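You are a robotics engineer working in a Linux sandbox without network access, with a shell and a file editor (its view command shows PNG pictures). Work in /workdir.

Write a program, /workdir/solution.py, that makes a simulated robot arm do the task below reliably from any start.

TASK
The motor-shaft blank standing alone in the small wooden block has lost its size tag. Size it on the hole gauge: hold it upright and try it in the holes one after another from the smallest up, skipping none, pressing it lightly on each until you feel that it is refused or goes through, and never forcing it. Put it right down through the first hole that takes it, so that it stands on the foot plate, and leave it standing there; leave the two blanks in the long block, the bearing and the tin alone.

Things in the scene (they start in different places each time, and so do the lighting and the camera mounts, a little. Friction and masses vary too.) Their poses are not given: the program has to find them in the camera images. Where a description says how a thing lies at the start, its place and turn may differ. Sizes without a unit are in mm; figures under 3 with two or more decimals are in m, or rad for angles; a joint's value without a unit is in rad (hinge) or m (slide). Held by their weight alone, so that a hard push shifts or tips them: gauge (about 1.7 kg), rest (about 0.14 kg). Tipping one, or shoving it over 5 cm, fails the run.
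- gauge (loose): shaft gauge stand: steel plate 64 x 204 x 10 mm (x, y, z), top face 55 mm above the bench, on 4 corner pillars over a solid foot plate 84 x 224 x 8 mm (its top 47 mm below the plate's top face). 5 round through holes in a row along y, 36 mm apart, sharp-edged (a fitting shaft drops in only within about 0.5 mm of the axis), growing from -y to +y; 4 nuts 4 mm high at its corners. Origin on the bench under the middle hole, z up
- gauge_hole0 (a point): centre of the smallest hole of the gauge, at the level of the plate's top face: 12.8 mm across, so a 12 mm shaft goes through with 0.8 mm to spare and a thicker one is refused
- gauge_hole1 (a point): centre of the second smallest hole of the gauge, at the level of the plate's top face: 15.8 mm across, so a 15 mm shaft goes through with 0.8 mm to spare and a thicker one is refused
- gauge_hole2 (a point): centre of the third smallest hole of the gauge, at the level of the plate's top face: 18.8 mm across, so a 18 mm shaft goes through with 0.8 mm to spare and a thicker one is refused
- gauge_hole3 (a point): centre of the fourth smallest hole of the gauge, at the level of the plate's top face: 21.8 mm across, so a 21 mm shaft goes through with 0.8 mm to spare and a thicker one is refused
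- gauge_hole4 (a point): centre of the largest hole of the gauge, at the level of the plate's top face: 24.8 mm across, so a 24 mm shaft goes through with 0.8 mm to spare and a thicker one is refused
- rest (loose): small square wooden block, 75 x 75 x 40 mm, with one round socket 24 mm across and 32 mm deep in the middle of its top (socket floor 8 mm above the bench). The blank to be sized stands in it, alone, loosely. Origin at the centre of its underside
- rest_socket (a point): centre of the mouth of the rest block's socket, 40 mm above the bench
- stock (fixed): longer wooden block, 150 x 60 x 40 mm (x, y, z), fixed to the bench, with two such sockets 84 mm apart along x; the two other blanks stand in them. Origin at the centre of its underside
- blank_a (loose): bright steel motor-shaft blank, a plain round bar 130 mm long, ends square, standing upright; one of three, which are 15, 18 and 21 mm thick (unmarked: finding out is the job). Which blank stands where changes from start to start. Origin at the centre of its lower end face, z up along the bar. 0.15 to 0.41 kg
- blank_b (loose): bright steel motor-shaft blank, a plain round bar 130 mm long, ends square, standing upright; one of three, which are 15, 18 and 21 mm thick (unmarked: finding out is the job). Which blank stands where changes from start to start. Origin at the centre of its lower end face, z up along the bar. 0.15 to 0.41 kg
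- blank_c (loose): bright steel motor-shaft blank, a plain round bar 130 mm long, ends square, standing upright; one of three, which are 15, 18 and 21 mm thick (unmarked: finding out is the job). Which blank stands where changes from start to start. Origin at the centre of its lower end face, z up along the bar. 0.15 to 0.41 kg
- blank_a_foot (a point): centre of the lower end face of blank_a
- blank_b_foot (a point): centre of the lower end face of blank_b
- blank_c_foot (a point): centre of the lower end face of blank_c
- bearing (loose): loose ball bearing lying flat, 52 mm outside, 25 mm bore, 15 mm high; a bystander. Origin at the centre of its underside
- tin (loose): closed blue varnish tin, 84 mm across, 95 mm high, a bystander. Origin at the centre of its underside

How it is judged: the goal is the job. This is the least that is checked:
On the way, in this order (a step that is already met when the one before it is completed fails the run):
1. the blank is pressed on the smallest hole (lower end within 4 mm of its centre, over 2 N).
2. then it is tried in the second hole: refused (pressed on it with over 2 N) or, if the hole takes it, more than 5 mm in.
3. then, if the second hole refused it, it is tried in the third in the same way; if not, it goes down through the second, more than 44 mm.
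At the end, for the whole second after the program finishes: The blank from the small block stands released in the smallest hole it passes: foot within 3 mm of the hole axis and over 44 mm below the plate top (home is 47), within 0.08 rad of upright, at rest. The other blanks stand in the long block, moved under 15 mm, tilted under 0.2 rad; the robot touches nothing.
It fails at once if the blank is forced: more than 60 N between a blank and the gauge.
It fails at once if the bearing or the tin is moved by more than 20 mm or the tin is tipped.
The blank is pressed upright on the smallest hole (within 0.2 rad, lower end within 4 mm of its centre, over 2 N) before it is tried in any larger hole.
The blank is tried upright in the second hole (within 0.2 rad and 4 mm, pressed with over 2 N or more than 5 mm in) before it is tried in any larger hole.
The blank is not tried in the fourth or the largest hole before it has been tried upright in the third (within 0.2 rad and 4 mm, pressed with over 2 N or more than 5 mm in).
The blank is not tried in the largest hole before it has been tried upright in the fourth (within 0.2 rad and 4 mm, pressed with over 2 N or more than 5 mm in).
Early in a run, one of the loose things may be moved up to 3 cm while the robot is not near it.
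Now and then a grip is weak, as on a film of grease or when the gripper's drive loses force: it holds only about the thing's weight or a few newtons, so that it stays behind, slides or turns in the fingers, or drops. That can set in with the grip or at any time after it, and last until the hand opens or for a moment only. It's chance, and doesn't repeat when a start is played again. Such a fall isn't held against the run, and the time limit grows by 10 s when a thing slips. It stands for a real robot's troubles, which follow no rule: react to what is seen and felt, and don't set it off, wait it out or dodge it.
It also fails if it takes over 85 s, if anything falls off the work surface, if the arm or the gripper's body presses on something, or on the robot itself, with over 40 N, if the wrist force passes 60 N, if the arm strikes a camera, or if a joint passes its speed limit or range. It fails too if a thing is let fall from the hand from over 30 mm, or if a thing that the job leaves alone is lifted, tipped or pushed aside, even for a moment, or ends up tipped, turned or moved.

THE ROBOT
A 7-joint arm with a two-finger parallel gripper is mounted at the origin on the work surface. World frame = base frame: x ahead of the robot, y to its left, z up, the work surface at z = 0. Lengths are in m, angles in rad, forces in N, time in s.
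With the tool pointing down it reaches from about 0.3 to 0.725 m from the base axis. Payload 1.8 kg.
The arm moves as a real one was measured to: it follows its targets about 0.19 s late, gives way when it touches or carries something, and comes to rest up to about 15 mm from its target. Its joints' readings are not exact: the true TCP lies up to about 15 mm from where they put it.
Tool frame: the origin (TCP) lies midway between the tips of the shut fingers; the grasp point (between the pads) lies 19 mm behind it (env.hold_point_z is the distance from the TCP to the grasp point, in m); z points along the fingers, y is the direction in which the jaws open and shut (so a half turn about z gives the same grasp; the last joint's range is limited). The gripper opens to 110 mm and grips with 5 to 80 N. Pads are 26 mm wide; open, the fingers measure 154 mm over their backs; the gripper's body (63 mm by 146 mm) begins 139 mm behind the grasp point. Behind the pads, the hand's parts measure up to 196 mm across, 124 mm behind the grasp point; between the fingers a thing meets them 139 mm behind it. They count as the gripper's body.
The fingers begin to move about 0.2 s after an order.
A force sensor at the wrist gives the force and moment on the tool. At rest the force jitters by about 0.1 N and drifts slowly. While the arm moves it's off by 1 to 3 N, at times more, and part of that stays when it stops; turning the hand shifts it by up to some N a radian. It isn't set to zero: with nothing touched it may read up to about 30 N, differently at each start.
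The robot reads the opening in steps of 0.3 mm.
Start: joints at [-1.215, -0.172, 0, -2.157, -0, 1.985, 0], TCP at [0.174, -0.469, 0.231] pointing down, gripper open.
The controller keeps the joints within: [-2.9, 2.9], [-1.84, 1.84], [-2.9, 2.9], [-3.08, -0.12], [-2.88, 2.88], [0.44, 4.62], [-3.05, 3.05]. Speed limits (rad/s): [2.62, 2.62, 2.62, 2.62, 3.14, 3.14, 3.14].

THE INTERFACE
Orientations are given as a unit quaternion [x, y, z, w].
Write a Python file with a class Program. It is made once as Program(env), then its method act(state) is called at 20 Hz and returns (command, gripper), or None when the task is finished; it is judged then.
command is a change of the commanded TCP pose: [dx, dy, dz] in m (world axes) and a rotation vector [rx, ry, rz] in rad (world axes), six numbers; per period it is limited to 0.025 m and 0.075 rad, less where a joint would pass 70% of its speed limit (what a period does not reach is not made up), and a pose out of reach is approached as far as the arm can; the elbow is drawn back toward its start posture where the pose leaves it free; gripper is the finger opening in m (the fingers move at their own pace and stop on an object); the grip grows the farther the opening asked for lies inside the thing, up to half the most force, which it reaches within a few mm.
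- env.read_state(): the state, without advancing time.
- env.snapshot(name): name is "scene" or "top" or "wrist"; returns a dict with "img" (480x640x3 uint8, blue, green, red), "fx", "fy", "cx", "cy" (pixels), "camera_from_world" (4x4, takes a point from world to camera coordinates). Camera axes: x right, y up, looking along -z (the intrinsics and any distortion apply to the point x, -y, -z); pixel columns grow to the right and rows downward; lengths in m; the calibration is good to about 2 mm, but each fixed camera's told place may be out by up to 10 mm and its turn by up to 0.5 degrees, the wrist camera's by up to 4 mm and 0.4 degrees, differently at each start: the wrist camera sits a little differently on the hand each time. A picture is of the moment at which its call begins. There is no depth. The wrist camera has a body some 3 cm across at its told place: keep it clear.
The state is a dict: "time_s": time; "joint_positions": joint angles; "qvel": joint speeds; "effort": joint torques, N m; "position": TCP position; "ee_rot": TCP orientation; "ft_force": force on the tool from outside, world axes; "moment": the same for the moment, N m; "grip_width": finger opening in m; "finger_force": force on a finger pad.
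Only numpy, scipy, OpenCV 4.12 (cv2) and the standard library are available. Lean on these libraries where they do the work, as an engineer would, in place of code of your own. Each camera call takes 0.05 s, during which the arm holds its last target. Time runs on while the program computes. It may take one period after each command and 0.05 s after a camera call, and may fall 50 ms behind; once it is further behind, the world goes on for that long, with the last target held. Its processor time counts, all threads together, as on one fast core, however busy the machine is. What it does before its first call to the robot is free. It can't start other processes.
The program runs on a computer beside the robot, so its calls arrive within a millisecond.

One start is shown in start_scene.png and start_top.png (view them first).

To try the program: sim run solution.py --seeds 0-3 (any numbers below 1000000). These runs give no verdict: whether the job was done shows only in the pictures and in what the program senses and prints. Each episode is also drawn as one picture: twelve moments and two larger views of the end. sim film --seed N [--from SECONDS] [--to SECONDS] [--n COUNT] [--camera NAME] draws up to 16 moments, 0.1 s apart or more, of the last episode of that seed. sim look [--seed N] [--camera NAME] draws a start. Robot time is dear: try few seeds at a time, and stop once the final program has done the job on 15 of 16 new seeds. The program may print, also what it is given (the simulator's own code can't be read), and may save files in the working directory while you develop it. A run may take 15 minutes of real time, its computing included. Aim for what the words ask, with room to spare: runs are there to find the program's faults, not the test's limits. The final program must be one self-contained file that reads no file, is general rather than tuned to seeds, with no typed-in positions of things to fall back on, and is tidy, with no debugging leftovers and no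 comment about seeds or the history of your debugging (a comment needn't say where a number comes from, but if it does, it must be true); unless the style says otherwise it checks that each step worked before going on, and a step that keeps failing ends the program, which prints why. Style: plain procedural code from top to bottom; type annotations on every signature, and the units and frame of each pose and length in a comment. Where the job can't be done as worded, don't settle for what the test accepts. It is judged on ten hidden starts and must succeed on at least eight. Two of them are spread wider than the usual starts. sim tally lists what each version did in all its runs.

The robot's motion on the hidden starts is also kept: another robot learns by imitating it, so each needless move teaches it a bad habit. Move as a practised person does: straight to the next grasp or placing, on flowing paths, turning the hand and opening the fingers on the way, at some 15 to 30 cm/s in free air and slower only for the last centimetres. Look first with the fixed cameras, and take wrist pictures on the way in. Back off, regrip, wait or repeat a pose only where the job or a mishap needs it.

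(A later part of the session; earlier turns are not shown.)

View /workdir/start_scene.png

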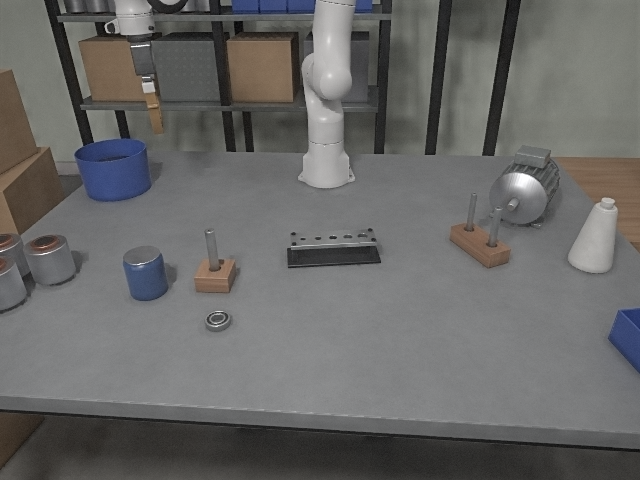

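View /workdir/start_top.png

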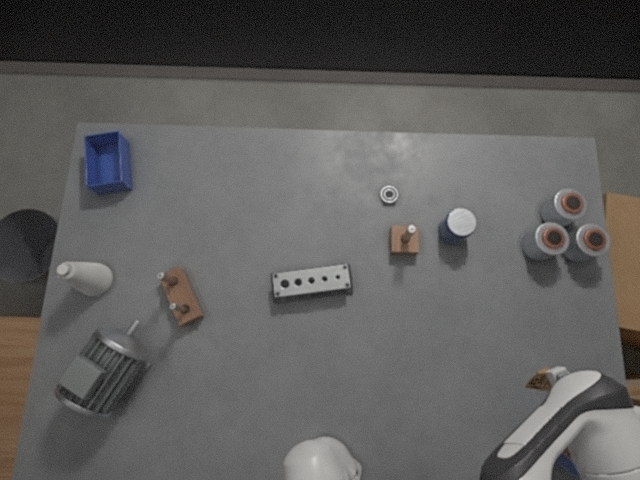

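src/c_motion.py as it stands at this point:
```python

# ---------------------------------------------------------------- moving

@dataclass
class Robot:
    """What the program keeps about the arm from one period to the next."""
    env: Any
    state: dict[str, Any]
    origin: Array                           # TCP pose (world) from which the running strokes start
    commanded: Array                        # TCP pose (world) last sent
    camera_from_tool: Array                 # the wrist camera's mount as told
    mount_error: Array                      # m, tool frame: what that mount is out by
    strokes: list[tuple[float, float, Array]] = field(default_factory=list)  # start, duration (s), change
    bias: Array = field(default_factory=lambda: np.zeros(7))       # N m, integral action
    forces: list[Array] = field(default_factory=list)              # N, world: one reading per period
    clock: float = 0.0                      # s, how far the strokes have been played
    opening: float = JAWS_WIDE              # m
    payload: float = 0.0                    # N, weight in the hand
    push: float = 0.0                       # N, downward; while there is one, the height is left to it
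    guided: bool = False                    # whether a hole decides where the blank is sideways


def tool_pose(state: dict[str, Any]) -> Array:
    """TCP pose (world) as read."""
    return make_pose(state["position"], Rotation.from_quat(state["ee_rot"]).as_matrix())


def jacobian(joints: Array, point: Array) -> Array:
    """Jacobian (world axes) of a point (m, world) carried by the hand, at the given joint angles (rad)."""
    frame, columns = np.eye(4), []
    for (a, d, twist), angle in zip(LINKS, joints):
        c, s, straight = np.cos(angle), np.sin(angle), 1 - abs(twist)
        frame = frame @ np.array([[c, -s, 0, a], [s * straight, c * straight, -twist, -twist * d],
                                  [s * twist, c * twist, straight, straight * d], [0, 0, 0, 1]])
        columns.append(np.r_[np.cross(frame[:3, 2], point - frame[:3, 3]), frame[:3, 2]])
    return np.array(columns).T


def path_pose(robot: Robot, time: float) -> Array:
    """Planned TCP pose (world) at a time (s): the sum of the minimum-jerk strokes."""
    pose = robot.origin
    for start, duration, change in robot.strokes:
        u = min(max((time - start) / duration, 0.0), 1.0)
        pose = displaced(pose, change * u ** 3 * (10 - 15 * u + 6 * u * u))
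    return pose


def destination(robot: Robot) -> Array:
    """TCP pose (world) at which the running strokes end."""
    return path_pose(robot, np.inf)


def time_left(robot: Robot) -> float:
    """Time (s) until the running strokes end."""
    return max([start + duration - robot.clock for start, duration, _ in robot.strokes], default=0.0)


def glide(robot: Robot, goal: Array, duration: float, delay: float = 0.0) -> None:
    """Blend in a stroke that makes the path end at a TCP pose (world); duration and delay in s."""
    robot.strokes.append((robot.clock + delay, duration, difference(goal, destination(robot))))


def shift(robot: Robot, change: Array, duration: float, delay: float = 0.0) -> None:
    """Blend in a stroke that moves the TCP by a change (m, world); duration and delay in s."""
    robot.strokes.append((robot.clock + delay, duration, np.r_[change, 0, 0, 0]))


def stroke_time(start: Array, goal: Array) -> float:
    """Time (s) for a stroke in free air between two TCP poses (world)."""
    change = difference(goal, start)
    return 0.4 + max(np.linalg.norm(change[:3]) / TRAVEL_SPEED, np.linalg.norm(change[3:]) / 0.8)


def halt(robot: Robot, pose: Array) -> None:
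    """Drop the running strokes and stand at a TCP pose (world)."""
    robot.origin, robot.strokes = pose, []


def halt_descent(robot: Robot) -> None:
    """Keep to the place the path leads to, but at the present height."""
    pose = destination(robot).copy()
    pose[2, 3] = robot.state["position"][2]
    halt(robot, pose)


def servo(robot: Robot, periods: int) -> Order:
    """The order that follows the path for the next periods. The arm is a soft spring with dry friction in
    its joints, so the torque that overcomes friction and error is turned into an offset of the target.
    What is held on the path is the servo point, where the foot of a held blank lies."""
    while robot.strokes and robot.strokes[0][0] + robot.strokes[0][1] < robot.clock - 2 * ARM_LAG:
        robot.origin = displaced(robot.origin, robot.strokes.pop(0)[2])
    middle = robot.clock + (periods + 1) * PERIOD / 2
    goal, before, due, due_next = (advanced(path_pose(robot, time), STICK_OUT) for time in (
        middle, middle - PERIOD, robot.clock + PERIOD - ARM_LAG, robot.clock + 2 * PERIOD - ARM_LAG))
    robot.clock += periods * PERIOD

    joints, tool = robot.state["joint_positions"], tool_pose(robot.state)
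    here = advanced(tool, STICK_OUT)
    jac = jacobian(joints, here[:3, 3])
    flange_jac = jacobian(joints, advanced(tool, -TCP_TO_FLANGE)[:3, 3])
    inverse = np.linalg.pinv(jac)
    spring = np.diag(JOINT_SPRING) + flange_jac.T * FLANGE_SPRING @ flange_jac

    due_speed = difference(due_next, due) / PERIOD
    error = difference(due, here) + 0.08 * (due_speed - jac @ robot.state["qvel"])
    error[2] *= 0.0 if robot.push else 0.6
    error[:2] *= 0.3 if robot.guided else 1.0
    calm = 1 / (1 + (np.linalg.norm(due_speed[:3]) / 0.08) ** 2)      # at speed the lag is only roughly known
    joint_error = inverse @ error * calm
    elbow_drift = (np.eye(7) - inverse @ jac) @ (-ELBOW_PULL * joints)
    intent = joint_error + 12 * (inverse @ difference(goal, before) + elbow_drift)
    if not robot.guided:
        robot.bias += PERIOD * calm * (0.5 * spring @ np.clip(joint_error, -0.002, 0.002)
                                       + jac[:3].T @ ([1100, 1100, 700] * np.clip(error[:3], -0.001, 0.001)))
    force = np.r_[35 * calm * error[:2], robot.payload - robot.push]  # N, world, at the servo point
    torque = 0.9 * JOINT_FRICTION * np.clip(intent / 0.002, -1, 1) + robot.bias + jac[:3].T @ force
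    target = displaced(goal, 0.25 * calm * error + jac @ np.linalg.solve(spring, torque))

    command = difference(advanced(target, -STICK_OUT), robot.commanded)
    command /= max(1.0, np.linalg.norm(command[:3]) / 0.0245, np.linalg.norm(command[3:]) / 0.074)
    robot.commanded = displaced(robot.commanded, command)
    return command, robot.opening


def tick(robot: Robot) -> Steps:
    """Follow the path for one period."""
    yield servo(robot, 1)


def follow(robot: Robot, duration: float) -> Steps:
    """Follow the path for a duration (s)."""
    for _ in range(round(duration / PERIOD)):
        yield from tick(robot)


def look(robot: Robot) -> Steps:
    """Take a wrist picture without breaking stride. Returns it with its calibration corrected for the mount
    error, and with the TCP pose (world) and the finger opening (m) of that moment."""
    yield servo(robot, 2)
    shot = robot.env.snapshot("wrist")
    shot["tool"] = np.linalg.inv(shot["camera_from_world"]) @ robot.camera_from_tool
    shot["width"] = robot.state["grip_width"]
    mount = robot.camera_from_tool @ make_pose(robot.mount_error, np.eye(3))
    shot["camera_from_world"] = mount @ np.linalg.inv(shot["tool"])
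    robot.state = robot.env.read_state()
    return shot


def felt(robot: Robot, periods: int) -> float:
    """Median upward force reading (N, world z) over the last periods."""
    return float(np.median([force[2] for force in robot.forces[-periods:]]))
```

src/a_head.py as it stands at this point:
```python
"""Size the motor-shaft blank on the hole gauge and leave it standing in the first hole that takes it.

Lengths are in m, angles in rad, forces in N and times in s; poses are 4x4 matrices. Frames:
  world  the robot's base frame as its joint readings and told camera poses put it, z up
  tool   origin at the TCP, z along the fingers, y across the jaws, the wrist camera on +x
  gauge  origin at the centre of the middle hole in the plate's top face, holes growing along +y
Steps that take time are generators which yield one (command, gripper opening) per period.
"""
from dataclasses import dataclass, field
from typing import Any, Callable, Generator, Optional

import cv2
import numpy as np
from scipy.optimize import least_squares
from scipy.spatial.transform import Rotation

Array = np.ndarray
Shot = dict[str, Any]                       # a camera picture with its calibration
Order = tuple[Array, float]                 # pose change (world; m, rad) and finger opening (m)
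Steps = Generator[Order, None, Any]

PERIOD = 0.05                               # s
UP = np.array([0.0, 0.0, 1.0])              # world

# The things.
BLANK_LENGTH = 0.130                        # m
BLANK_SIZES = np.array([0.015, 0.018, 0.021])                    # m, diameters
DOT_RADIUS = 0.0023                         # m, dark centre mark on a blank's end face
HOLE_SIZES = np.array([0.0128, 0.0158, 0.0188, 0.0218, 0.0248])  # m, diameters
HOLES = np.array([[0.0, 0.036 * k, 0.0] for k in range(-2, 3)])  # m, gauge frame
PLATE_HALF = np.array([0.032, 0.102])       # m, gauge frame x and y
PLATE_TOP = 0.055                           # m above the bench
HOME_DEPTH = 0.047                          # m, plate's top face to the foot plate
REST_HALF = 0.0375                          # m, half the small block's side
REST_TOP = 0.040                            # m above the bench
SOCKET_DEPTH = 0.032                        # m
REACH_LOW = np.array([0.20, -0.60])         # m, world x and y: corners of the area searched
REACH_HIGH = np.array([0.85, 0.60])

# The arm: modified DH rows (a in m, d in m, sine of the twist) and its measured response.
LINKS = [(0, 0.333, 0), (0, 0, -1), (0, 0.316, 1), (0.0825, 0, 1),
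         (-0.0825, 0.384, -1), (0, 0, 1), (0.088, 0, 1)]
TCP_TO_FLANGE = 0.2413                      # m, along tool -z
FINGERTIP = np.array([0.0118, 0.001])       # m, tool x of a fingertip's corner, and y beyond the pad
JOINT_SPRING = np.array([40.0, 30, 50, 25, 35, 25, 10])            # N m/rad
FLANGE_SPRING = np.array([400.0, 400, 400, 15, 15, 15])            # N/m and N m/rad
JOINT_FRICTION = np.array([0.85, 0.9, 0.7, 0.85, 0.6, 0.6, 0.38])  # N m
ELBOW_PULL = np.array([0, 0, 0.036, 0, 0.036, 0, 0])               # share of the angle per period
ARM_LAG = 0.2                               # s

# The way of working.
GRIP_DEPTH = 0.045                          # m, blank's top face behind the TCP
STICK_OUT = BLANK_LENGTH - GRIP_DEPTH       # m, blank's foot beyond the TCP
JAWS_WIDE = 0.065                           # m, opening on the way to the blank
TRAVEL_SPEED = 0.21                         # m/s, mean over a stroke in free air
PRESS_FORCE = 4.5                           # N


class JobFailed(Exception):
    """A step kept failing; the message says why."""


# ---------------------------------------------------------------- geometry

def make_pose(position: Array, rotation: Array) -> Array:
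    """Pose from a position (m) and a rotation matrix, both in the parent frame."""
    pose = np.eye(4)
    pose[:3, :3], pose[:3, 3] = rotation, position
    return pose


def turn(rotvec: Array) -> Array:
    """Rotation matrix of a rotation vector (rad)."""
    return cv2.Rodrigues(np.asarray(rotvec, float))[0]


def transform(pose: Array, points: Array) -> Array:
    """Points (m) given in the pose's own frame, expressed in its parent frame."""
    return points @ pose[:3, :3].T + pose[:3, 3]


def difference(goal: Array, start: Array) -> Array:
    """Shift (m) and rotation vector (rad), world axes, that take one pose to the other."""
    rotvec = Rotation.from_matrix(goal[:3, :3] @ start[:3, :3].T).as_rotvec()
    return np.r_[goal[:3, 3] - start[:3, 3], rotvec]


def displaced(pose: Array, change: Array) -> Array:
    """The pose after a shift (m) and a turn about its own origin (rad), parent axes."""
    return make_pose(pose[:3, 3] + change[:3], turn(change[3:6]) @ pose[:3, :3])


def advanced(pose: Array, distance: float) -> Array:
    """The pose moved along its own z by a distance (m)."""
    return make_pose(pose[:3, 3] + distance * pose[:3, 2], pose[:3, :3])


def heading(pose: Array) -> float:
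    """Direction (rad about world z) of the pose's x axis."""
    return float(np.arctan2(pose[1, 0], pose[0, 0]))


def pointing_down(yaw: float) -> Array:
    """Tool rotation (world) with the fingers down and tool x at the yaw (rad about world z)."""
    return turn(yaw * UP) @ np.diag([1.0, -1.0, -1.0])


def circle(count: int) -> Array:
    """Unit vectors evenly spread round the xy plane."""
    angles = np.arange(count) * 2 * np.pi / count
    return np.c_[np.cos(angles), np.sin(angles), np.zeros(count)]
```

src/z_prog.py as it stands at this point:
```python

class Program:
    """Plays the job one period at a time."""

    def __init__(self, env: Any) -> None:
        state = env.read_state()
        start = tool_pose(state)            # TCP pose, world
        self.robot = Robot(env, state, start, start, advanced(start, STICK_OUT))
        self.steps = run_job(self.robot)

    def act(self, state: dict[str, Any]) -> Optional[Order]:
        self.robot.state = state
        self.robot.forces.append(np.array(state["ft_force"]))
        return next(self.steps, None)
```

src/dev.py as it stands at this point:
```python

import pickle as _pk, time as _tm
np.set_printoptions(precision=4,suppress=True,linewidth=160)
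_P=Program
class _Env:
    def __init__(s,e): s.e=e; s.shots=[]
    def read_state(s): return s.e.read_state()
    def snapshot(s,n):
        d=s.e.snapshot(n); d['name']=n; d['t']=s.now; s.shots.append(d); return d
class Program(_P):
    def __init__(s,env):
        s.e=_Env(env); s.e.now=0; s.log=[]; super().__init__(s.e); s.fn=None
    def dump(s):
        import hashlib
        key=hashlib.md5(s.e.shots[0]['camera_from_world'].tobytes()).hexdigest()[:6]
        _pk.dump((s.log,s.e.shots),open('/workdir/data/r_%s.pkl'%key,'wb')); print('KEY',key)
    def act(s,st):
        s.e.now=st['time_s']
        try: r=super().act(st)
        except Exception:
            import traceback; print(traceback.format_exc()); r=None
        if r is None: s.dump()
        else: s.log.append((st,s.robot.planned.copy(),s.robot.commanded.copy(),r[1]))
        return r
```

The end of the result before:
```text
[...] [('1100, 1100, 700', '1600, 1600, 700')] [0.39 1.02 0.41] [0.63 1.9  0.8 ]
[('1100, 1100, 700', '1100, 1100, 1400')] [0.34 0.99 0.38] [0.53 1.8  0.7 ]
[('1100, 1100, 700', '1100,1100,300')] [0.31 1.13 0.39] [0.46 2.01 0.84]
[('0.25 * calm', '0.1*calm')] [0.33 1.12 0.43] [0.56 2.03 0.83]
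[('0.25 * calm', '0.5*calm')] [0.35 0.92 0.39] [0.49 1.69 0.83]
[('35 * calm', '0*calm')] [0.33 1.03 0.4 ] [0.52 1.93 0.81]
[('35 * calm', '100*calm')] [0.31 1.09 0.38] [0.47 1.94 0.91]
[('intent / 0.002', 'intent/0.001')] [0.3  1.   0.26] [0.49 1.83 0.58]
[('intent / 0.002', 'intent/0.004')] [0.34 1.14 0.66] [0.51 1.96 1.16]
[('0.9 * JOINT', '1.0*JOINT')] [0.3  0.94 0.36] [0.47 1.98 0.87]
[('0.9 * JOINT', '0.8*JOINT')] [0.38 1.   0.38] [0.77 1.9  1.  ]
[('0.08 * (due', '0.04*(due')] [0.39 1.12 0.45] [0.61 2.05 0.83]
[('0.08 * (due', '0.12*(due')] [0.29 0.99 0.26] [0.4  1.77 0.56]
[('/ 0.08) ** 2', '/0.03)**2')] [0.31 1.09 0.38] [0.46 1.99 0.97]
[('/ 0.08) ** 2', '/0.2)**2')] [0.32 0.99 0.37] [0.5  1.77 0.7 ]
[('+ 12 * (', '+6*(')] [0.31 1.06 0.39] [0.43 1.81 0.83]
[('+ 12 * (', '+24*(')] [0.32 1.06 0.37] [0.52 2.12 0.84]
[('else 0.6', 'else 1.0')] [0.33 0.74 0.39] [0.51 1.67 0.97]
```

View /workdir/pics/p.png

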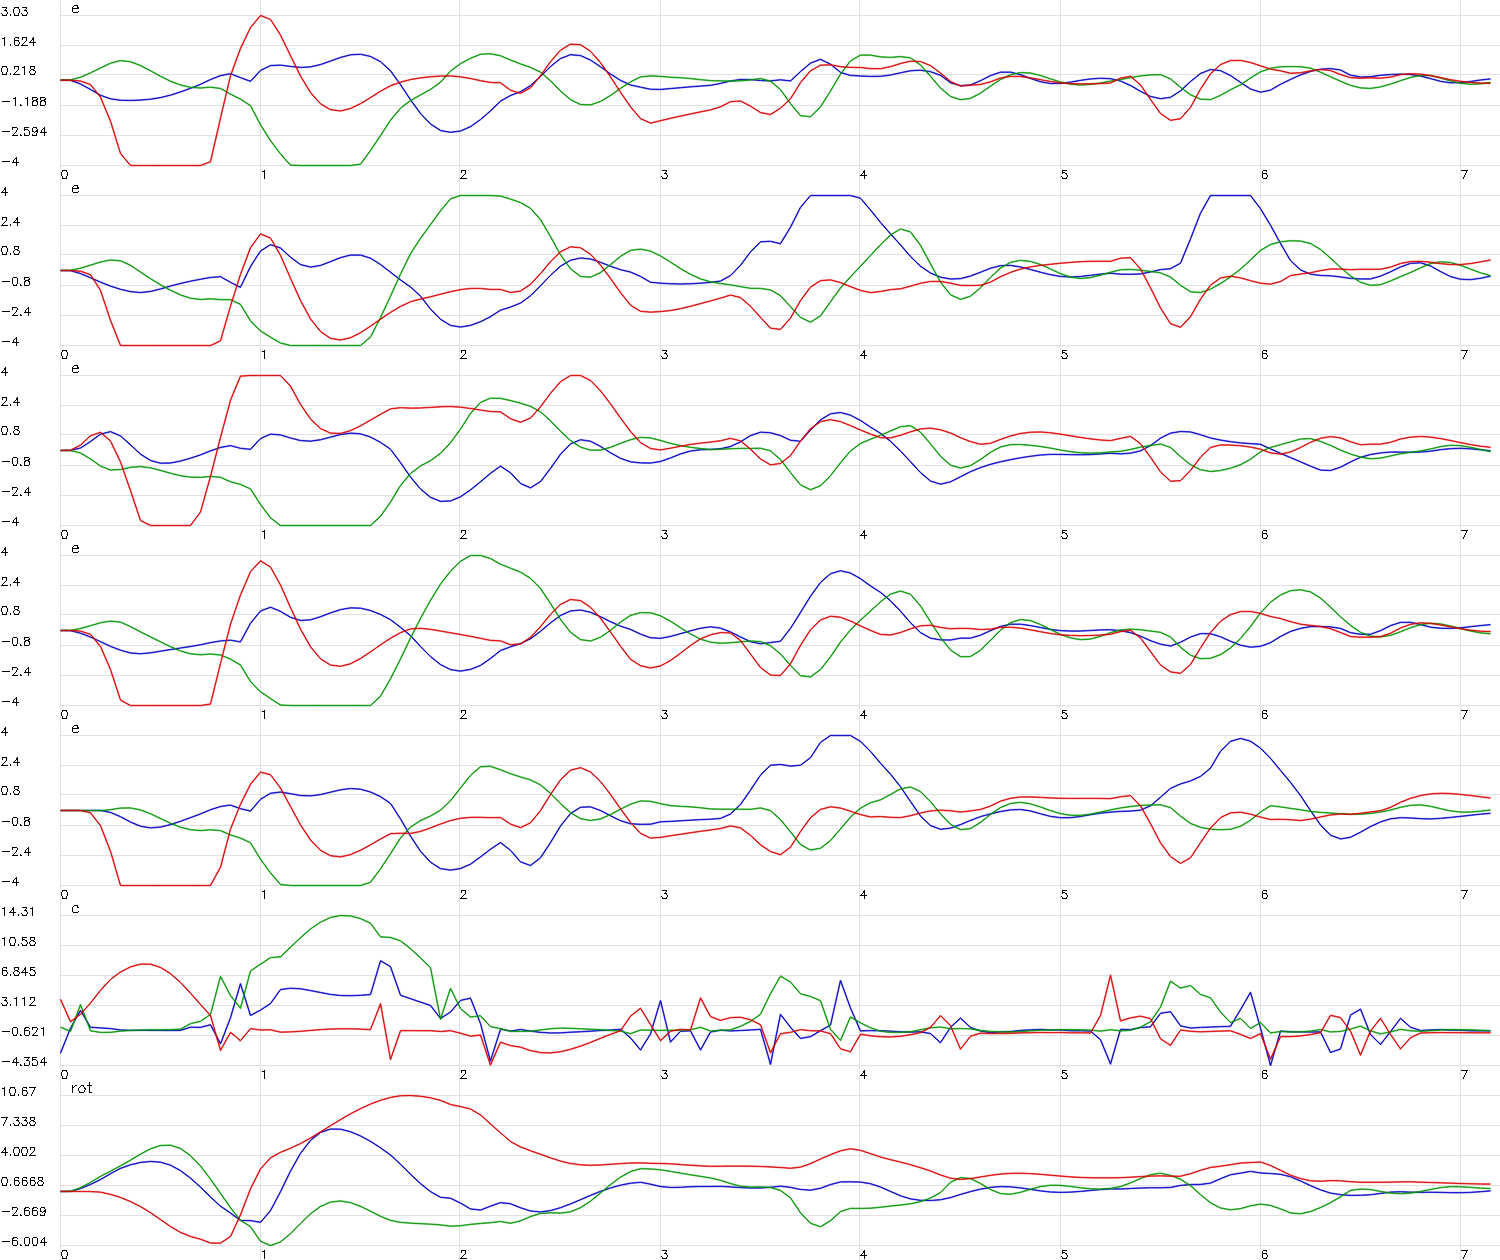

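```bash
cd /workdir; python3 - <<'E'
s=open('src/c_motion.py').read()
s=s.replace("0.08 * (due","0.12 * (due").replace("intent / 0.002","intent / 0.0015").replace("1100, 1100, 700","900, 900, 500").replace("error[2] *= 0.0 if robot.push else 0.6","error[2] *= 0.0 if robot.push else 1.0")
open('src/c_motion.py','w').write(s)
s=open('src/a_head.py').read()
s=s.replace('''PRESS_FORCE = 4.5                           # N
''','''CARRY_CLEARANCE = 0.030                     # m, foot above the plate's top face on the way
TOUCH_FORCE = 1.3                           # N
PRESS_FORCE = 5.0                           # N
SEARCH_FORCE = 3.0                          # N
''').replace('''says why."""
''','''says why."""


class GripFailed(Exception):
    """The blank slides in the fingers or has left them."""
''')
open('src/a_head.py','w').write(s)
s=open('src/z_prog.py').read()
s=s.replace('''        self.robot = Robot(env, state, start, start, advanced(start, STICK_OUT))
''','''        shot = {**env.snapshot("wrist"), "tool": start, "width": state["grip_width"]}
        self.robot = Robot(env, state, start, start, shot["camera_from_world"] @ start, mount_error(shot))
''')
open('src/z_prog.py','w').write(s)
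s=open('src/dev.py').read()
s=s.replace("s.e.shots[0]['camera","s.e.shots[1]['camera").replace("s.robot.planned.copy()","advanced(path_pose(s.robot,s.robot.clock-0.2),STICK_OUT)")
open('src/dev.py','w').write(s)
E
cat > src/d_job.py <<'E'

# ---------------------------------------------------------------- keeping track

@dataclass
class Job:
    """What is known about the things."""
    rest: Array                             # pose (world) of the small block's top face
    gauge: Array                            # pose (world)
    holes: Array                            # m, world: where the blank's foot has to go for each hole
    carry_height: float                     # m, world z of the foot between the block and the gauge
    gauge_spread: float = 0.08              # m, how far out the gauge's pose may be
    level: Optional[float] = None           # m, world z of the foot when it was last felt on the plate
    hole: int = 0                           # the hole being tried
    size: float = 0.0                       # m, the blank's diameter between the fingers
    top: Array = field(default_factory=lambda: np.zeros(3))        # m, tool frame: centre of the blank's top
    foot: Array = field(default_factory=lambda: np.zeros(3))       # m, tool frame: centre of its foot
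    edges: Optional[Array] = None           # summed edge tensor of the pictures since it last moved in the hand
    slid: float = 0.0                       # m, how far it has moved in the fingers since they closed
    hanging: float = 0.0                    # N, upward force reading while it hangs free


def foot_place(robot: Robot, job: Job) -> Array:
    """Where the blank's foot is (m, world)."""
    return transform(tool_pose(robot.state), job.foot)


def foot_depth(robot: Robot, job: Job) -> float:
    """How far (m) the foot is below the plate's top face."""
    return float(job.holes[job.hole, 2] - foot_place(robot, job)[2])


def holding(robot: Robot, job: Job) -> bool:
    """Whether the blank is still between the fingers."""
    return abs(robot.state["grip_width"] - job.size) < 0.004


def grip_is_weak(robot: Robot, job: Job) -> bool:
    """Whether the blank has slid or is hardly squeezed."""
    return job.slid > 0.003 or robot.state["finger_force"] < 15


def pose_for_foot(job: Job, place: Array) -> Array:
    """TCP pose (world) that holds the blank upright with its foot at a place (m, world)."""
    rotation = pointing_down(heading(job.gauge))
    lean = np.cross(rotation @ (job.foot - job.top) / BLANK_LENGTH, -UP)             # rad, world
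    if np.linalg.norm(lean) > 0.05:         # less than this is within the error of the joint readings
        rotation = turn(lean) @ rotation
    return make_pose(place - rotation @ job.foot, rotation)


def axis_x(top: Array, foot: Array, z: float) -> float:
    """Tool x (m) at which the line from top to foot (m, tool frame) passes a tool z (m)."""
    return float(top[0] + (foot[0] - top[0]) * (z - top[2]) / (foot[2] - top[2]))


def track_blank(robot: Robot, job: Job, shot: Shot) -> None:
    """Update where the blank lies in the hand from a wrist picture."""
    view = in_tool_frame(shot)
    dot = spot_dot(view, job.top, np.array([0.003, 0.025]))
    if dot is None:
        return
    if np.linalg.norm(dot - project(view, job.top)) > 1.2:
        def off_axis(z: Array) -> float:
            """Distance (m) of the mark from the blank's axis, were it at this tool z (m)."""
            return back_project(view, dot, z[0])[0] - axis_x(job.top, job.foot, z[0])

        slide = back_project(view, dot, least_squares(off_axis, job.top[2]).x[0]) - job.top
        job.top, job.foot, job.edges = job.top + slide, job.foot + slide, None
        job.slid += np.linalg.norm(slide)
    if transform(shot["tool"], job.foot)[2] < job.holes[job.hole, 2] + 0.012:
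        return                              # close to a surface, the foot's outline is lost in its shadow
    job.edges = edge_tensor(shot) + (0 if job.edges is None else job.edges)
    foot = spot_foot(view, job.edges, job.top, job.foot, job.size, np.array([4, 12 if job.slid else 7]))

    def ends(reach: float) -> tuple[Array, Array]:
        """Top and foot (m, tool frame) on their lines of sight, with the foot at this tool z (m)."""
        return back_project(view, dot, reach - job.foot[2] + job.top[2]), back_project(view, foot, reach)

    reach = job.foot[2]
    if job.slid:                            # it can turn only about the pads, which tells turning from sliding
        pads = -robot.env.hold_point_z      # m, tool z
        pivot = axis_x(job.top, job.foot, pads)
        reach = least_squares(lambda z: axis_x(*ends(z[0]), pads) - pivot, reach).x[0]
    job.top, job.foot = ends(reach)


def track_gauge(job: Job, shot: Shot) -> None:
    """Update the gauge from a wrist picture. Once the plate has been felt, each hole is put where its line of
    sight meets that level, so that errors of the camera's mount and of the foot's depth cancel."""
    foot = transform(shot["tool"], job.foot)
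    if np.linalg.norm(foot[:2] - job.gauge[:2, 3]) > 0.22:
        return
    gauge = measure_gauge(shot, job.gauge, foot, job.gauge_spread)
    if gauge is None:
        job.gauge_spread = max(job.gauge_spread, 0.04)
        return
    job.gauge, job.gauge_spread, job.holes = gauge, 0.0, transform(gauge, HOLES)
    if job.level is not None:
        job.holes = np.array([back_project(shot, pixel, job.level) for pixel in project(shot, job.holes)])


def watch(robot: Robot, job: Job) -> Steps:
    """Take a wrist picture on the move and update the held blank and the gauge from it."""
    shot = yield from look(robot)
    if not holding(robot, job):
        raise GripFailed
    track_blank(robot, job, shot)
    track_gauge(job, shot)


def survey(robot: Robot) -> Job:
    """Find the gauge and the small block with the overhead camera."""
    for _ in range(3):
        shot = robot.env.snapshot("top")
        gauge = spot_gauge(shot, REACH_LOW, REACH_HIGH, PLATE_TOP, np.radians(np.arange(0, 360, 6)))
        rest = spot_rest(shot, REACH_LOW, REACH_HIGH, REST_TOP)
        if gauge is not None and rest is not None:
            holes = transform(gauge, HOLES)
            over_tin = 0.045 if tin_in_the_way(shot, rest[:3, 3], holes[0]) else 0.0     # m
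            return Job(rest, gauge, holes, PLATE_TOP + CARRY_CLEARANCE + over_tin)
    raise JobFailed("the overhead camera does not show the gauge and the small block")


# ---------------------------------------------------------------- taking the blank

def reach_for_blank(robot: Robot, job: Job) -> Steps:
    """Go to the blank in the small block, finding it in wrist pictures on the way and sinking round it once
    the hand is over it. Returns the centre of its top face (m, world)."""
    rotation = pointing_down(heading(job.gauge))
    standing = (BLANK_LENGTH - SOCKET_DEPTH) * UP                    # m, block's top to blank's top
    top = job.rest[:3, 3] + standing
    above = make_pose(top + 0.04 * UP, rotation)
    glide(robot, above, stroke_time(robot.origin, above))
    yield from follow(robot, 0.45 * time_left(robot))
    sightings, deadline = 0, robot.clock + time_left(robot) + 2.0
    while robot.clock < deadline:
        shot = yield from look(robot)
        rest = measure_rest(shot, job.rest, 0.02 if sightings else 0.08)
        dot = None if rest is None else spot_dot(shot, rest[:3, 3] + standing, np.full(2, 0.025))
        if dot is not None:
            job.rest, top = rest, back_project(shot, dot, rest[2, 3] + standing[2])
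            sightings += 1
            glide(robot, make_pose(top + 0.04 * UP, rotation), max(time_left(robot), 0.6))
        if sightings > 1 and np.linalg.norm(path_pose(robot, robot.clock)[:2, 3] - top[:2]) < 0.02:
            return top
        yield from tick(robot)
    raise JobFailed("the wrist camera does not show a blank in the small block")


def grip_blank(robot: Robot, job: Job, top: Array) -> Steps:
    """Bring the open fingers round the standing blank whose top is at a place (m, world), and close them."""
    rotation = pointing_down(heading(job.gauge))
    glide(robot, make_pose(top - GRIP_DEPTH * UP, rotation), 1.0)
    for _ in range(4):
        shot = yield from look(robot)
        dot = spot_dot(shot, top, np.full(2, 0.008))
        if dot is not None:
            top = back_project(shot, dot, top[2])
            glide(robot, make_pose(top - GRIP_DEPTH * UP, rotation), max(time_left(robot), 0.4))
        yield from tick(robot)
    yield from follow(robot, time_left(robot) - 0.3)
    yield from close_fingers(robot, job)
    shot = yield from look(robot)
    job.top = transform(np.linalg.inv(shot["tool"]), top)
    dot = spot_dot(in_tool_frame(shot), job.top, np.full(2, 0.012))
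    if dot is not None:
        job.top = back_project(in_tool_frame(shot), dot, job.top[2])
    job.foot, job.edges, job.slid = job.top + [0, 0, BLANK_LENGTH], None, 0.0
    if dot is None or not holding(robot, job):
        raise GripFailed


def close_fingers(robot: Robot, job: Job) -> Steps:
    """Close gently until the fingers rest on something, then squeeze and note which size it is."""
    while robot.opening > 0.008:
        robot.opening -= 0.007 if robot.opening > 0.034 else 0.003
        yield from tick(robot)
    for _ in range(10):
        width = robot.state["grip_width"]
        yield from tick(robot)
        if abs(width - robot.state["grip_width"]) < 0.0002:
            break
    job.size = float(BLANK_SIZES[np.argmin(abs(BLANK_SIZES - robot.state["grip_width"]))])


def in_socket(robot: Robot, job: Job) -> bool:
    """Whether the blank's foot is in the small block's socket or just over it."""
    offset = foot_place(robot, job) - job.rest[:3, 3]
    return bool(np.linalg.norm(offset[:2]) < 0.012 and offset[2] < 0.005)


def carry(robot: Robot, job: Job, offset: Array) -> Steps:
    """Lift the blank and bring it in one arc to just above the plate, at an offset (m, world) from the hole
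    to be tried."""
    foot = foot_place(robot, job)
    far = np.linalg.norm(job.holes[job.hole, :2] - foot[:2]) > 0.06
    height = job.carry_height - PLATE_TOP if far else 0.022          # m above the plate
    rise = max(job.holes[job.hole, 2] + height - foot[2], 0.0)       # m
    robot.payload = BLANK_LENGTH * np.pi / 4 * job.size ** 2 * STEEL_WEIGHT
    shift(robot, rise * UP, 0.5 + 6 * rise)
    while time_left(robot) > 0.35:
        yield from watch(robot, job)
        if in_socket(robot, job) and job.slid > 0.003:
            raise GripFailed

    def goal() -> Array:
        """TCP pose (world) at the end of the arc, by what is known now."""
        return pose_for_foot(job, job.holes[job.hole] + offset + height * UP)

    glide(robot, goal(), stroke_time(destination(robot), goal()))
    deadline, sinking = robot.clock + time_left(robot) + 3.0, False
    arrival = deadline
    while robot.clock < arrival:
        yield from watch(robot, job)
        glide(robot, goal(), max(time_left(robot), 0.5))
        remaining = np.linalg.norm(difference(goal(), path_pose(robot, robot.clock))[:2])
        if not sinking and job.gauge_spread == 0 and remaining < 0.015:
            height, sinking, arrival = 0.008, True, robot.clock + 0.7
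            glide(robot, goal(), 0.7)
        yield from tick(robot)
    if not sinking:
        raise JobFailed("the wrist camera does not show the gauge")


# ---------------------------------------------------------------- trying the holes

def aim(robot: Robot, job: Job, offset: Array) -> None:
    """Steer the foot sideways to an offset (m, world) from the hole being tried."""
    change = pose_for_foot(job, job.holes[job.hole] + offset)[:3, 3] - destination(robot)[:3, 3]
    shift(robot, change * [1, 1, 0], 0.3)


def lower_to_touch(robot: Robot, job: Job, offset: Optional[Array]) -> Steps:
    """Lower the blank until its foot is felt to land, steering it to an offset (m, world) from the hole being
    tried, or straight down without one."""
    start, count = len(robot.forces), 0
    while True:
        if len(robot.forces) - start > 3 and not robot.guided:
            job.hanging = float(np.median([force[2] for force in robot.forces[start - 3:-3]]))
        if min(force[2] for force in robot.forces[-2:]) - job.hanging > TOUCH_FORCE and count > 3:
            return
        depth = job.holes[job.hole, 2] - transform(destination(robot), job.foot)[2]  # m, as planned
        if depth > HOME_DEPTH + 0.03:
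            raise JobFailed("the blank is not felt to land")
        robot.guided = job.level is not None and foot_depth(robot, job) > 0.003
        if robot.guided:
            speed = 0.06 if depth < HOME_DEPTH - 0.005 else 0.012    # m/s
        else:
            speed = 0.007 if job.level is not None and offset is not None else 0.014
        count += 1
        if count % 4 == 0:
            shift(robot, -2 * speed * PERIOD * UP, 0.2)
            yield from watch(robot, job)
            if offset is not None and not robot.guided:
                aim(robot, job, offset)
        else:
            shift(robot, -speed * PERIOD * UP, 0.15)
            yield from tick(robot)


def bear_down(robot: Robot, job: Job, force: float) -> float:
    """Adjust the push so that the foot bears on its support with a force (N); returns what it bears now."""
    load = felt(robot, 2) - job.hanging
    robot.push = float(np.clip(robot.push + 0.15 * (force - load), 0.3, force + 3))
    return load


def press(robot: Robot, job: Job, force: float) -> Steps:
    """Press the foot down with a force (N). Returns whether it is held up rather than giving way."""
    halt_descent(robot)
    start, borne = robot.state["position"][2], 0
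    robot.push = 0.8 * force
    for _ in range(40):
        borne += bear_down(robot, job, force) > 0.7 * force
        if borne >= 6 or start - robot.state["position"][2] > 0.002:
            break
        yield from tick(robot)
    return borne >= 6


def ease_off(robot: Robot) -> None:
    """Stop pushing and stay at the present height."""
    robot.push = 0.0
    halt_descent(robot)


def lower_to_stop(robot: Robot, job: Job, offset: Optional[Array], force: float) -> Steps:
    """Lower the blank (see lower_to_touch) until something bears it against a force (N), and keep pressing."""
    for _ in range(6):
        yield from lower_to_touch(robot, job, offset)
        held_up = yield from press(robot, job, force)
        yield from watch(robot, job)
        if held_up or grip_is_weak(robot, job):
            return
        ease_off(robot)
    raise JobFailed("the blank keeps giving way without coming to rest")


def feel_for_hole(robot: Robot, job: Job) -> Steps:
    """Slide the lightly pressed foot to the hole's centre and on round it in a tight spiral.
    Returns whether it dropped in."""
    start, angle = robot.state["position"][2], 0.0
    for count in range(200):
        radius = 0.0005 * angle / (2 * np.pi)                        # m
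        if count > 8:
            angle += min(0.00012 / (radius + 1e-6), 0.22)
        aim(robot, job, radius * np.array([np.cos(angle), np.sin(angle), 0.0]))
        bear_down(robot, job, SEARCH_FORCE)
        if start - robot.state["position"][2] > 0.0012:
            return True
        if count % 20 == 19:
            yield from watch(robot, job)
            if grip_is_weak(robot, job):
                raise GripFailed
        else:
            yield from tick(robot)
    return False


def hop(robot: Robot, job: Job) -> Steps:
    """Lift the foot off the plate and swing it over to just above the hole to be tried."""
    ease_off(robot)
    robot.guided = False
    rise = max(foot_depth(robot, job), 0.0) + 0.008                  # m
    shift(robot, rise * UP, 0.4 + 10 * rise)
    yield from follow(robot, time_left(robot) - 0.3)
    glide(robot, pose_for_foot(job, job.holes[job.hole] + 0.008 * UP), 0.7)
    shift(robot, -0.0045 * UP, 0.5, 0.4)
    yield from follow(robot, 0.7)
    yield from watch(robot, job)
    aim(robot, job, np.zeros(3))
    yield from follow(robot, 0.15)


def try_hole(robot: Robot, job: Job) -> Steps:
    """Press the blank on the hole it hangs over. Returns True with the blank down on the foot plate, or False
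    if the hole refuses it. A refusal counts only if the foot is seen to be on the hole and the fingers'
    opening does not contradict it; otherwise the rim may merely have caught the foot."""
    for _ in range(3):
        yield from lower_to_stop(robot, job, np.zeros(3), PRESS_FORCE)
        if job.level is None or foot_depth(robot, job) < 0.003:
            note_level(robot, job)
            if grip_is_weak(robot, job):
                raise GripFailed
            miss = np.linalg.norm((foot_place(robot, job) - job.holes[job.hole])[:2])
            print("DBG on plate", job.hole, robot.state["time_s"], (foot_place(robot, job) - job.holes[job.hole]) * 1e3, felt(robot, 3) - job.hanging, job.top * 1e3, job.foot * 1e3, (job.level - transform(job.gauge, HOLES[job.hole])[2]) * 1e3)
            if job.size > HOLE_SIZES[job.hole]:
                if miss < 0.002 and job.gauge_spread == 0:
                    return False
            elif (yield from feel_for_hole(robot, job)):
                print("DBG found", robot.state["time_s"], (foot_place(robot, job) - job.holes[job.hole]) * 1e3)
                ease_off(robot)
                yield from lower_to_stop(robot, job, None, PRESS_FORCE)
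        if foot_depth(robot, job) > HOME_DEPTH - (0.008 if job.slid else 0.003):
            print("DBG home", robot.state["time_s"], (foot_place(robot, job) - job.holes[job.hole]) * 1e3)
            return True
        yield from hop(robot, job)
    raise JobFailed(f"hole {job.hole + 1} neither takes the blank nor clearly refuses it")


def note_level(robot: Robot, job: Job) -> None:
    """Record the height at which the foot stands on the plate, and move the holes to it along their lines of
    sight."""
    job.level = float(foot_place(robot, job)[2])
    view = {"camera_from_world": robot.camera_from_tool @ np.linalg.inv(tool_pose(robot.state))}
    eye = camera_place(view)
    job.holes = eye + (job.holes - eye) * (job.level - eye[2]) / (job.holes[:, 2:] - eye[2])


def let_go(robot: Robot, job: Job) -> Steps:
    """Open the fingers round the standing blank. Returns the centre of its top face (m, world)."""
    top = transform(tool_pose(robot.state), job.top)
    robot.push, robot.payload, robot.guided = 0.0, 0.0, False
    halt(robot, tool_pose(robot.state))
    robot.opening = job.size + 0.024
    for _ in range(20):
        yield from tick(robot)
        if robot.state["grip_width"] > job.size + 0.008:
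            return top
    raise JobFailed("the fingers do not open")


def leave_blank(robot: Robot, job: Job) -> Steps:
    """Release the blank on the foot plate, draw the hand up and see that the blank stands in its hole."""
    top = yield from let_go(robot, job)
    shift(robot, (top[2] + 0.04 - robot.state["position"][2]) * UP, 0.8)
    yield from follow(robot, 0.9)
    shot = yield from look(robot)
    if spot_dot(shot, job.holes[job.hole] + (BLANK_LENGTH - HOME_DEPTH) * UP, np.full(2, 0.006)) is None:
        raise JobFailed("the blank is not seen standing in its hole")

E
cat > src/e_recover.py <<'E'

# ---------------------------------------------------------------- mishaps

def stand_blank(robot: Robot, job: Job) -> Steps:
    """Stand a blank that is slipping on the nearest firm ground: the socket, a hole too small for it, or the
    plate between two holes."""
    if in_socket(robot, job):
        halt(robot, tool_pose(robot.state))
        yield from lower_to_stop(robot, job, None, SEARCH_FORCE)
    elif job.size < HOLE_SIZES[job.hole]:
        ease_off(robot)
        aside = job.gauge[:3, :3] @ [0.016, 0.018, 0.0]              # m, world
        shift(robot, 0.004 * UP, 0.4)
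        glide(robot, pose_for_foot(job, job.holes[job.hole] + aside + 0.004 * UP), 0.8, 0.2)
        yield from follow(robot, 1.0)
        yield from lower_to_stop(robot, job, aside, SEARCH_FORCE)


def recover(robot: Robot, job: Job) -> Steps:
    """Get the open fingers back to the standing blank. Returns the centre of its top face (m, world)."""
    if holding(robot, job):
        try:
            yield from stand_blank(robot, job)
            return (yield from let_go(robot, job))
        except GripFailed:
            pass
    raise JobFailed("lost")

E
cat > src/f_run.py <<'E'

# ---------------------------------------------------------------- the job

def size_blank(robot: Robot, job: Job) -> Steps:
    """Take the held blank to the gauge and try the holes in turn until one takes it."""
    yield from carry(robot, job, np.zeros(3))
    while not (yield from try_hole(robot, job)):
        print(f"The {1000 * HOLE_SIZES[job.hole]:.1f} mm hole refuses the blank.")
        job.hole += 1
        yield from hop(robot, job)


def run_job(robot: Robot) -> Steps:
    """The whole job, from the first picture to the blank standing in its hole."""
    try:
        job = survey(robot)
        top = yield from reach_for_blank(robot, job)
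        for _ in range(4):
            try:
                yield from grip_blank(robot, job, top)
                yield from size_blank(robot, job)
                yield from leave_blank(robot, job)
                print(f"The {1000 * HOLE_SIZES[job.hole]:.1f} mm hole takes the blank; it stands there.")
                return
            except GripFailed:
                print("The grip failed; taking the blank anew.")
                print("DBG", robot.state["time_s"], job.slid, robot.state["grip_width"], robot.state["finger_force"])
                top = yield from recover(robot, job)
        raise JobFailed("the grip keeps failing")
    except JobFailed as reason:
        print(f"Stopped: {reason}.")

E
sed -i 's|^DOT_RADIUS|STEEL_WEIGHT = 77000.0                      # N per cubic metre\nDOT_RADIUS|' src/a_head.py
cat > build.sh <<'E'
cd /workdir
cat src/{a_head,b_vision,c_motion,d_job,e_recover,f_run}.py > lib.py
cat lib.py src/z_prog.py src/dev.py > dev.py
cat lib.py src/z_prog.py | grep -v 'print("DBG' > solution.py
E
bash build.sh; sim run dev.py --seeds 0-3
```

```text
seed 0: stopped at 47.28 s: the program stopped with an error, or used up its computing time (47.28 s, 0.07 s of it while the program computed)
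  peaks (forces smoothed over 0.04 s; joint_speed as a share of its limit): {'wrist_N': 4.1, 'joint_speed': 0.17}
  printed:
    Traceback (most recent call last):
      File "/workdir/dev.py", line 1036, in act
        if r is None: s.dump()
                      ~~~~~~^^
      File "/workdir/dev.py", line 1030, in dump
        _pk.dump((s.log,s.e.shots),open('/workdir/data/r_%s.pkl'%key,'wb')); print('KEY',key)
        ~~~~~~~~^^^^^^^^^^^^^^^^^^^^^^^^^^^^^^^^^^^^^^^^^^^^^^^^^^^^^^^^^^^
    OSError: [Errno 27] File too large
    DBG on plate 0 6.925 [ 0.0593 -0.0621  0.    ] 6.45326829539388 [ -0.2307   0.3475 -46.3058] [ 1.9553  0.8154 83.6942] 5.492846667988056
    The 12.8 mm hole refuses the blank.
    DBG on plate 1 9.325 [ 0.4978 -1.3836  0.    ] 6.666381252381848 [ -0.2307   0.3475 -46.3058] [ 1.9553  0.8154 83.6942] 5.348458741330137
    DBG on plate 1 22.475 [ 0.1316 -0.2307  0.    ] 5.289308911188357 [ -0.2307   0.3475 -46.3058] [ 1.9553  0.8154 83.6942] 5.3360752351583125
    DBG on plate 1 35.625 [ 0.0224 -0.4397  0.    ] 5.12153880781732 [ -0.2307   0.3475 -46.3058] [ 1.9553  0.8154 83.6942] 5.451864844611257
    Stopped: hole 2 neither takes the blank nor clearly refuses it.
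seed 1: stopped at 50.72 s: the program stopped with an error, or used up its computing time (50.72 s, 0.07 s of it while the program computed)
  peaks (forces smoothed over 0.04 s; joint_speed as a share of its limit): {'wrist_N': 5.07, 'joint_speed': 0.23}
  printed:
    Traceback (most recent call last):
      File "/workdir/dev.py", line 1036, in act
        if r is None: s.dump()
                      ~~~~~~^^
      File "/workdir/dev.py", line 1030, in dump
        _pk.dump((s.log,s.e.shots),open('/workdir/data/r_%s.pkl'%key,'wb')); print('KEY',key)
        ~~~~~~~~^^^^^^^^^^^^^^^^^^^^^^^^^^^^^^^^^^^^^^^^^^^^^^^^^^^^^^^^^^^
    OSError: [Errno 27] File too large
    DBG on plate 0 8.0167 [-1.0324 -0.731   0.    ] 5.645234545612746 [  1.3952  -2.7158 -47.5949] [ 1.1258 -0.808  82.4051] 7.451353216430263
    The 12.8 mm hole refuses the blank.
    DBG on plate 1 10.3667 [ 0.2045 -0.4436 -0.    ] 5.1854639291078515 [  1.3952  -2.7158 -47.5949] [ 1.1258 -0.808  82.4051] 5.9881776795612724
    The 15.8 mm hole refuses the blank.
    DBG on plate 2 12.8667 [ 0.1789 -0.2572 -0.    ] 5.066060114519436 [  1.3952  -2.7158 -47.5949] [ 1.1258 -0.808  82.4051] 5.763982263225512
    DBG on plate 2 25.8667 [ 0.1461 -0.2818  0.    ] 4.994139873456722 [  1.3952  -2.7158 -47.5949] [ 1.1258 -0.808  82.4051] 5.7791927780363945
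    DBG on plate 2 39.0667 [ 0.1664 -0.3885  0.    ] 4.654415235197629 [  1.3952  -2.7158 -47.5949] [ 1.1258 -0.808  82.4051] 5.847860972008879
    Stopped: hole 3 neither takes the blank nor clearly refuses it.
seed 2: stopped at 50.87 s: the program stopped with an error, or used up its computing time (50.87 s, 0.07 s of it while the program computed)
  peaks (forces smoothed over 0.04 s; joint_speed as a share of its limit): {'wrist_N': 4.49, 'joint_speed': 0.29}
  printed:
    Traceback (most recent call last):
      File "/workdir/dev.py", line 1036, in act
        if r is None: s.dump()
                      ~~~~~~^^
      File "/workdir/dev.py", line 1030, in dump
        _pk.dump((s.log,s.e.shots),open('/workdir/data/r_%s.pkl'%key,'wb')); print('KEY',key)
        ~~~~~~~~^^^^^^^^^^^^^^^^^^^^^^^^^^^^^^^^^^^^^^^^^^^^^^^^^^^^^^^^^^^
    OSError: [Errno 27] File too large
    DBG on plate 0 8.0667 [-1.7376  0.5958 -0.    ] 5.179729599674438 [ -0.1187   1.0933 -47.7955] [ 2.4548  1.6035 82.2045] 7.84575950809236
    The 12.8 mm hole refuses the blank.
    DBG on plate 1 10.4667 [ 0.9914 -0.2721  0.    ] 5.6028073610182885 [ -0.1187   1.0933 -47.7955] [ 2.4548  1.6035 82.2045] 7.307038934294331
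    The 15.8 mm hole refuses the blank.
    DBG on plate 2 12.9167 [0.5627 0.0327 0.    ] 5.748345035194911 [ -0.1187   1.0933 -47.7955] [ 2.4548  1.6035 82.2045] 7.4089750002970245
    DBG on plate 2 26.0667 [ 0.178  -0.0718  0.    ] 4.537515358708242 [ -0.1187   1.0933 -47.7955] [ 2.4548  1.6035 82.2045] 7.498204756779147
    DBG on plate 2 39.2167 [ 0.2495 -0.2785  0.    ] 4.776800781174763 [ -0.1187   1.0933 -47.7955] [ 2.4548  1.6035 82.2045] 7.544105520748655
    Stopped: hole 3 neither takes the blank nor clearly refuses it.
seed 3: ran (14.25 s, 0.15 s of it while the program computed)
  peaks (forces smoothed over 0.04 s; joint_speed as a share of its limit): {'wrist_N': 4.49, 'joint_speed': 0.23}
  printed:
    DBG on plate 0 7.4167 [ 0.1916 -1.0354  0.    ] 5.68820112003624 [ -0.6668   0.682  -46.1591] [-0.7011  0.9819 83.8409] 1.1686947590157162
    The 12.8 mm hole refuses the blank.
    DBG home 11.5667 [  0.4101  -0.0924 -46.9299]
    The 15.8 mm hole takes the blank; it stands there.
    KEY c45547
seed 0 drawn, picture: /workdir/pics/film_25_0.png
seed 1 drawn, picture: /workdir/pics/film_25_1.png
seed 2 drawn, picture: /workdir/pics/film_25_2.png
seed 3 drawn, picture: /workdir/pics/film_25_3.png
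4 run
```

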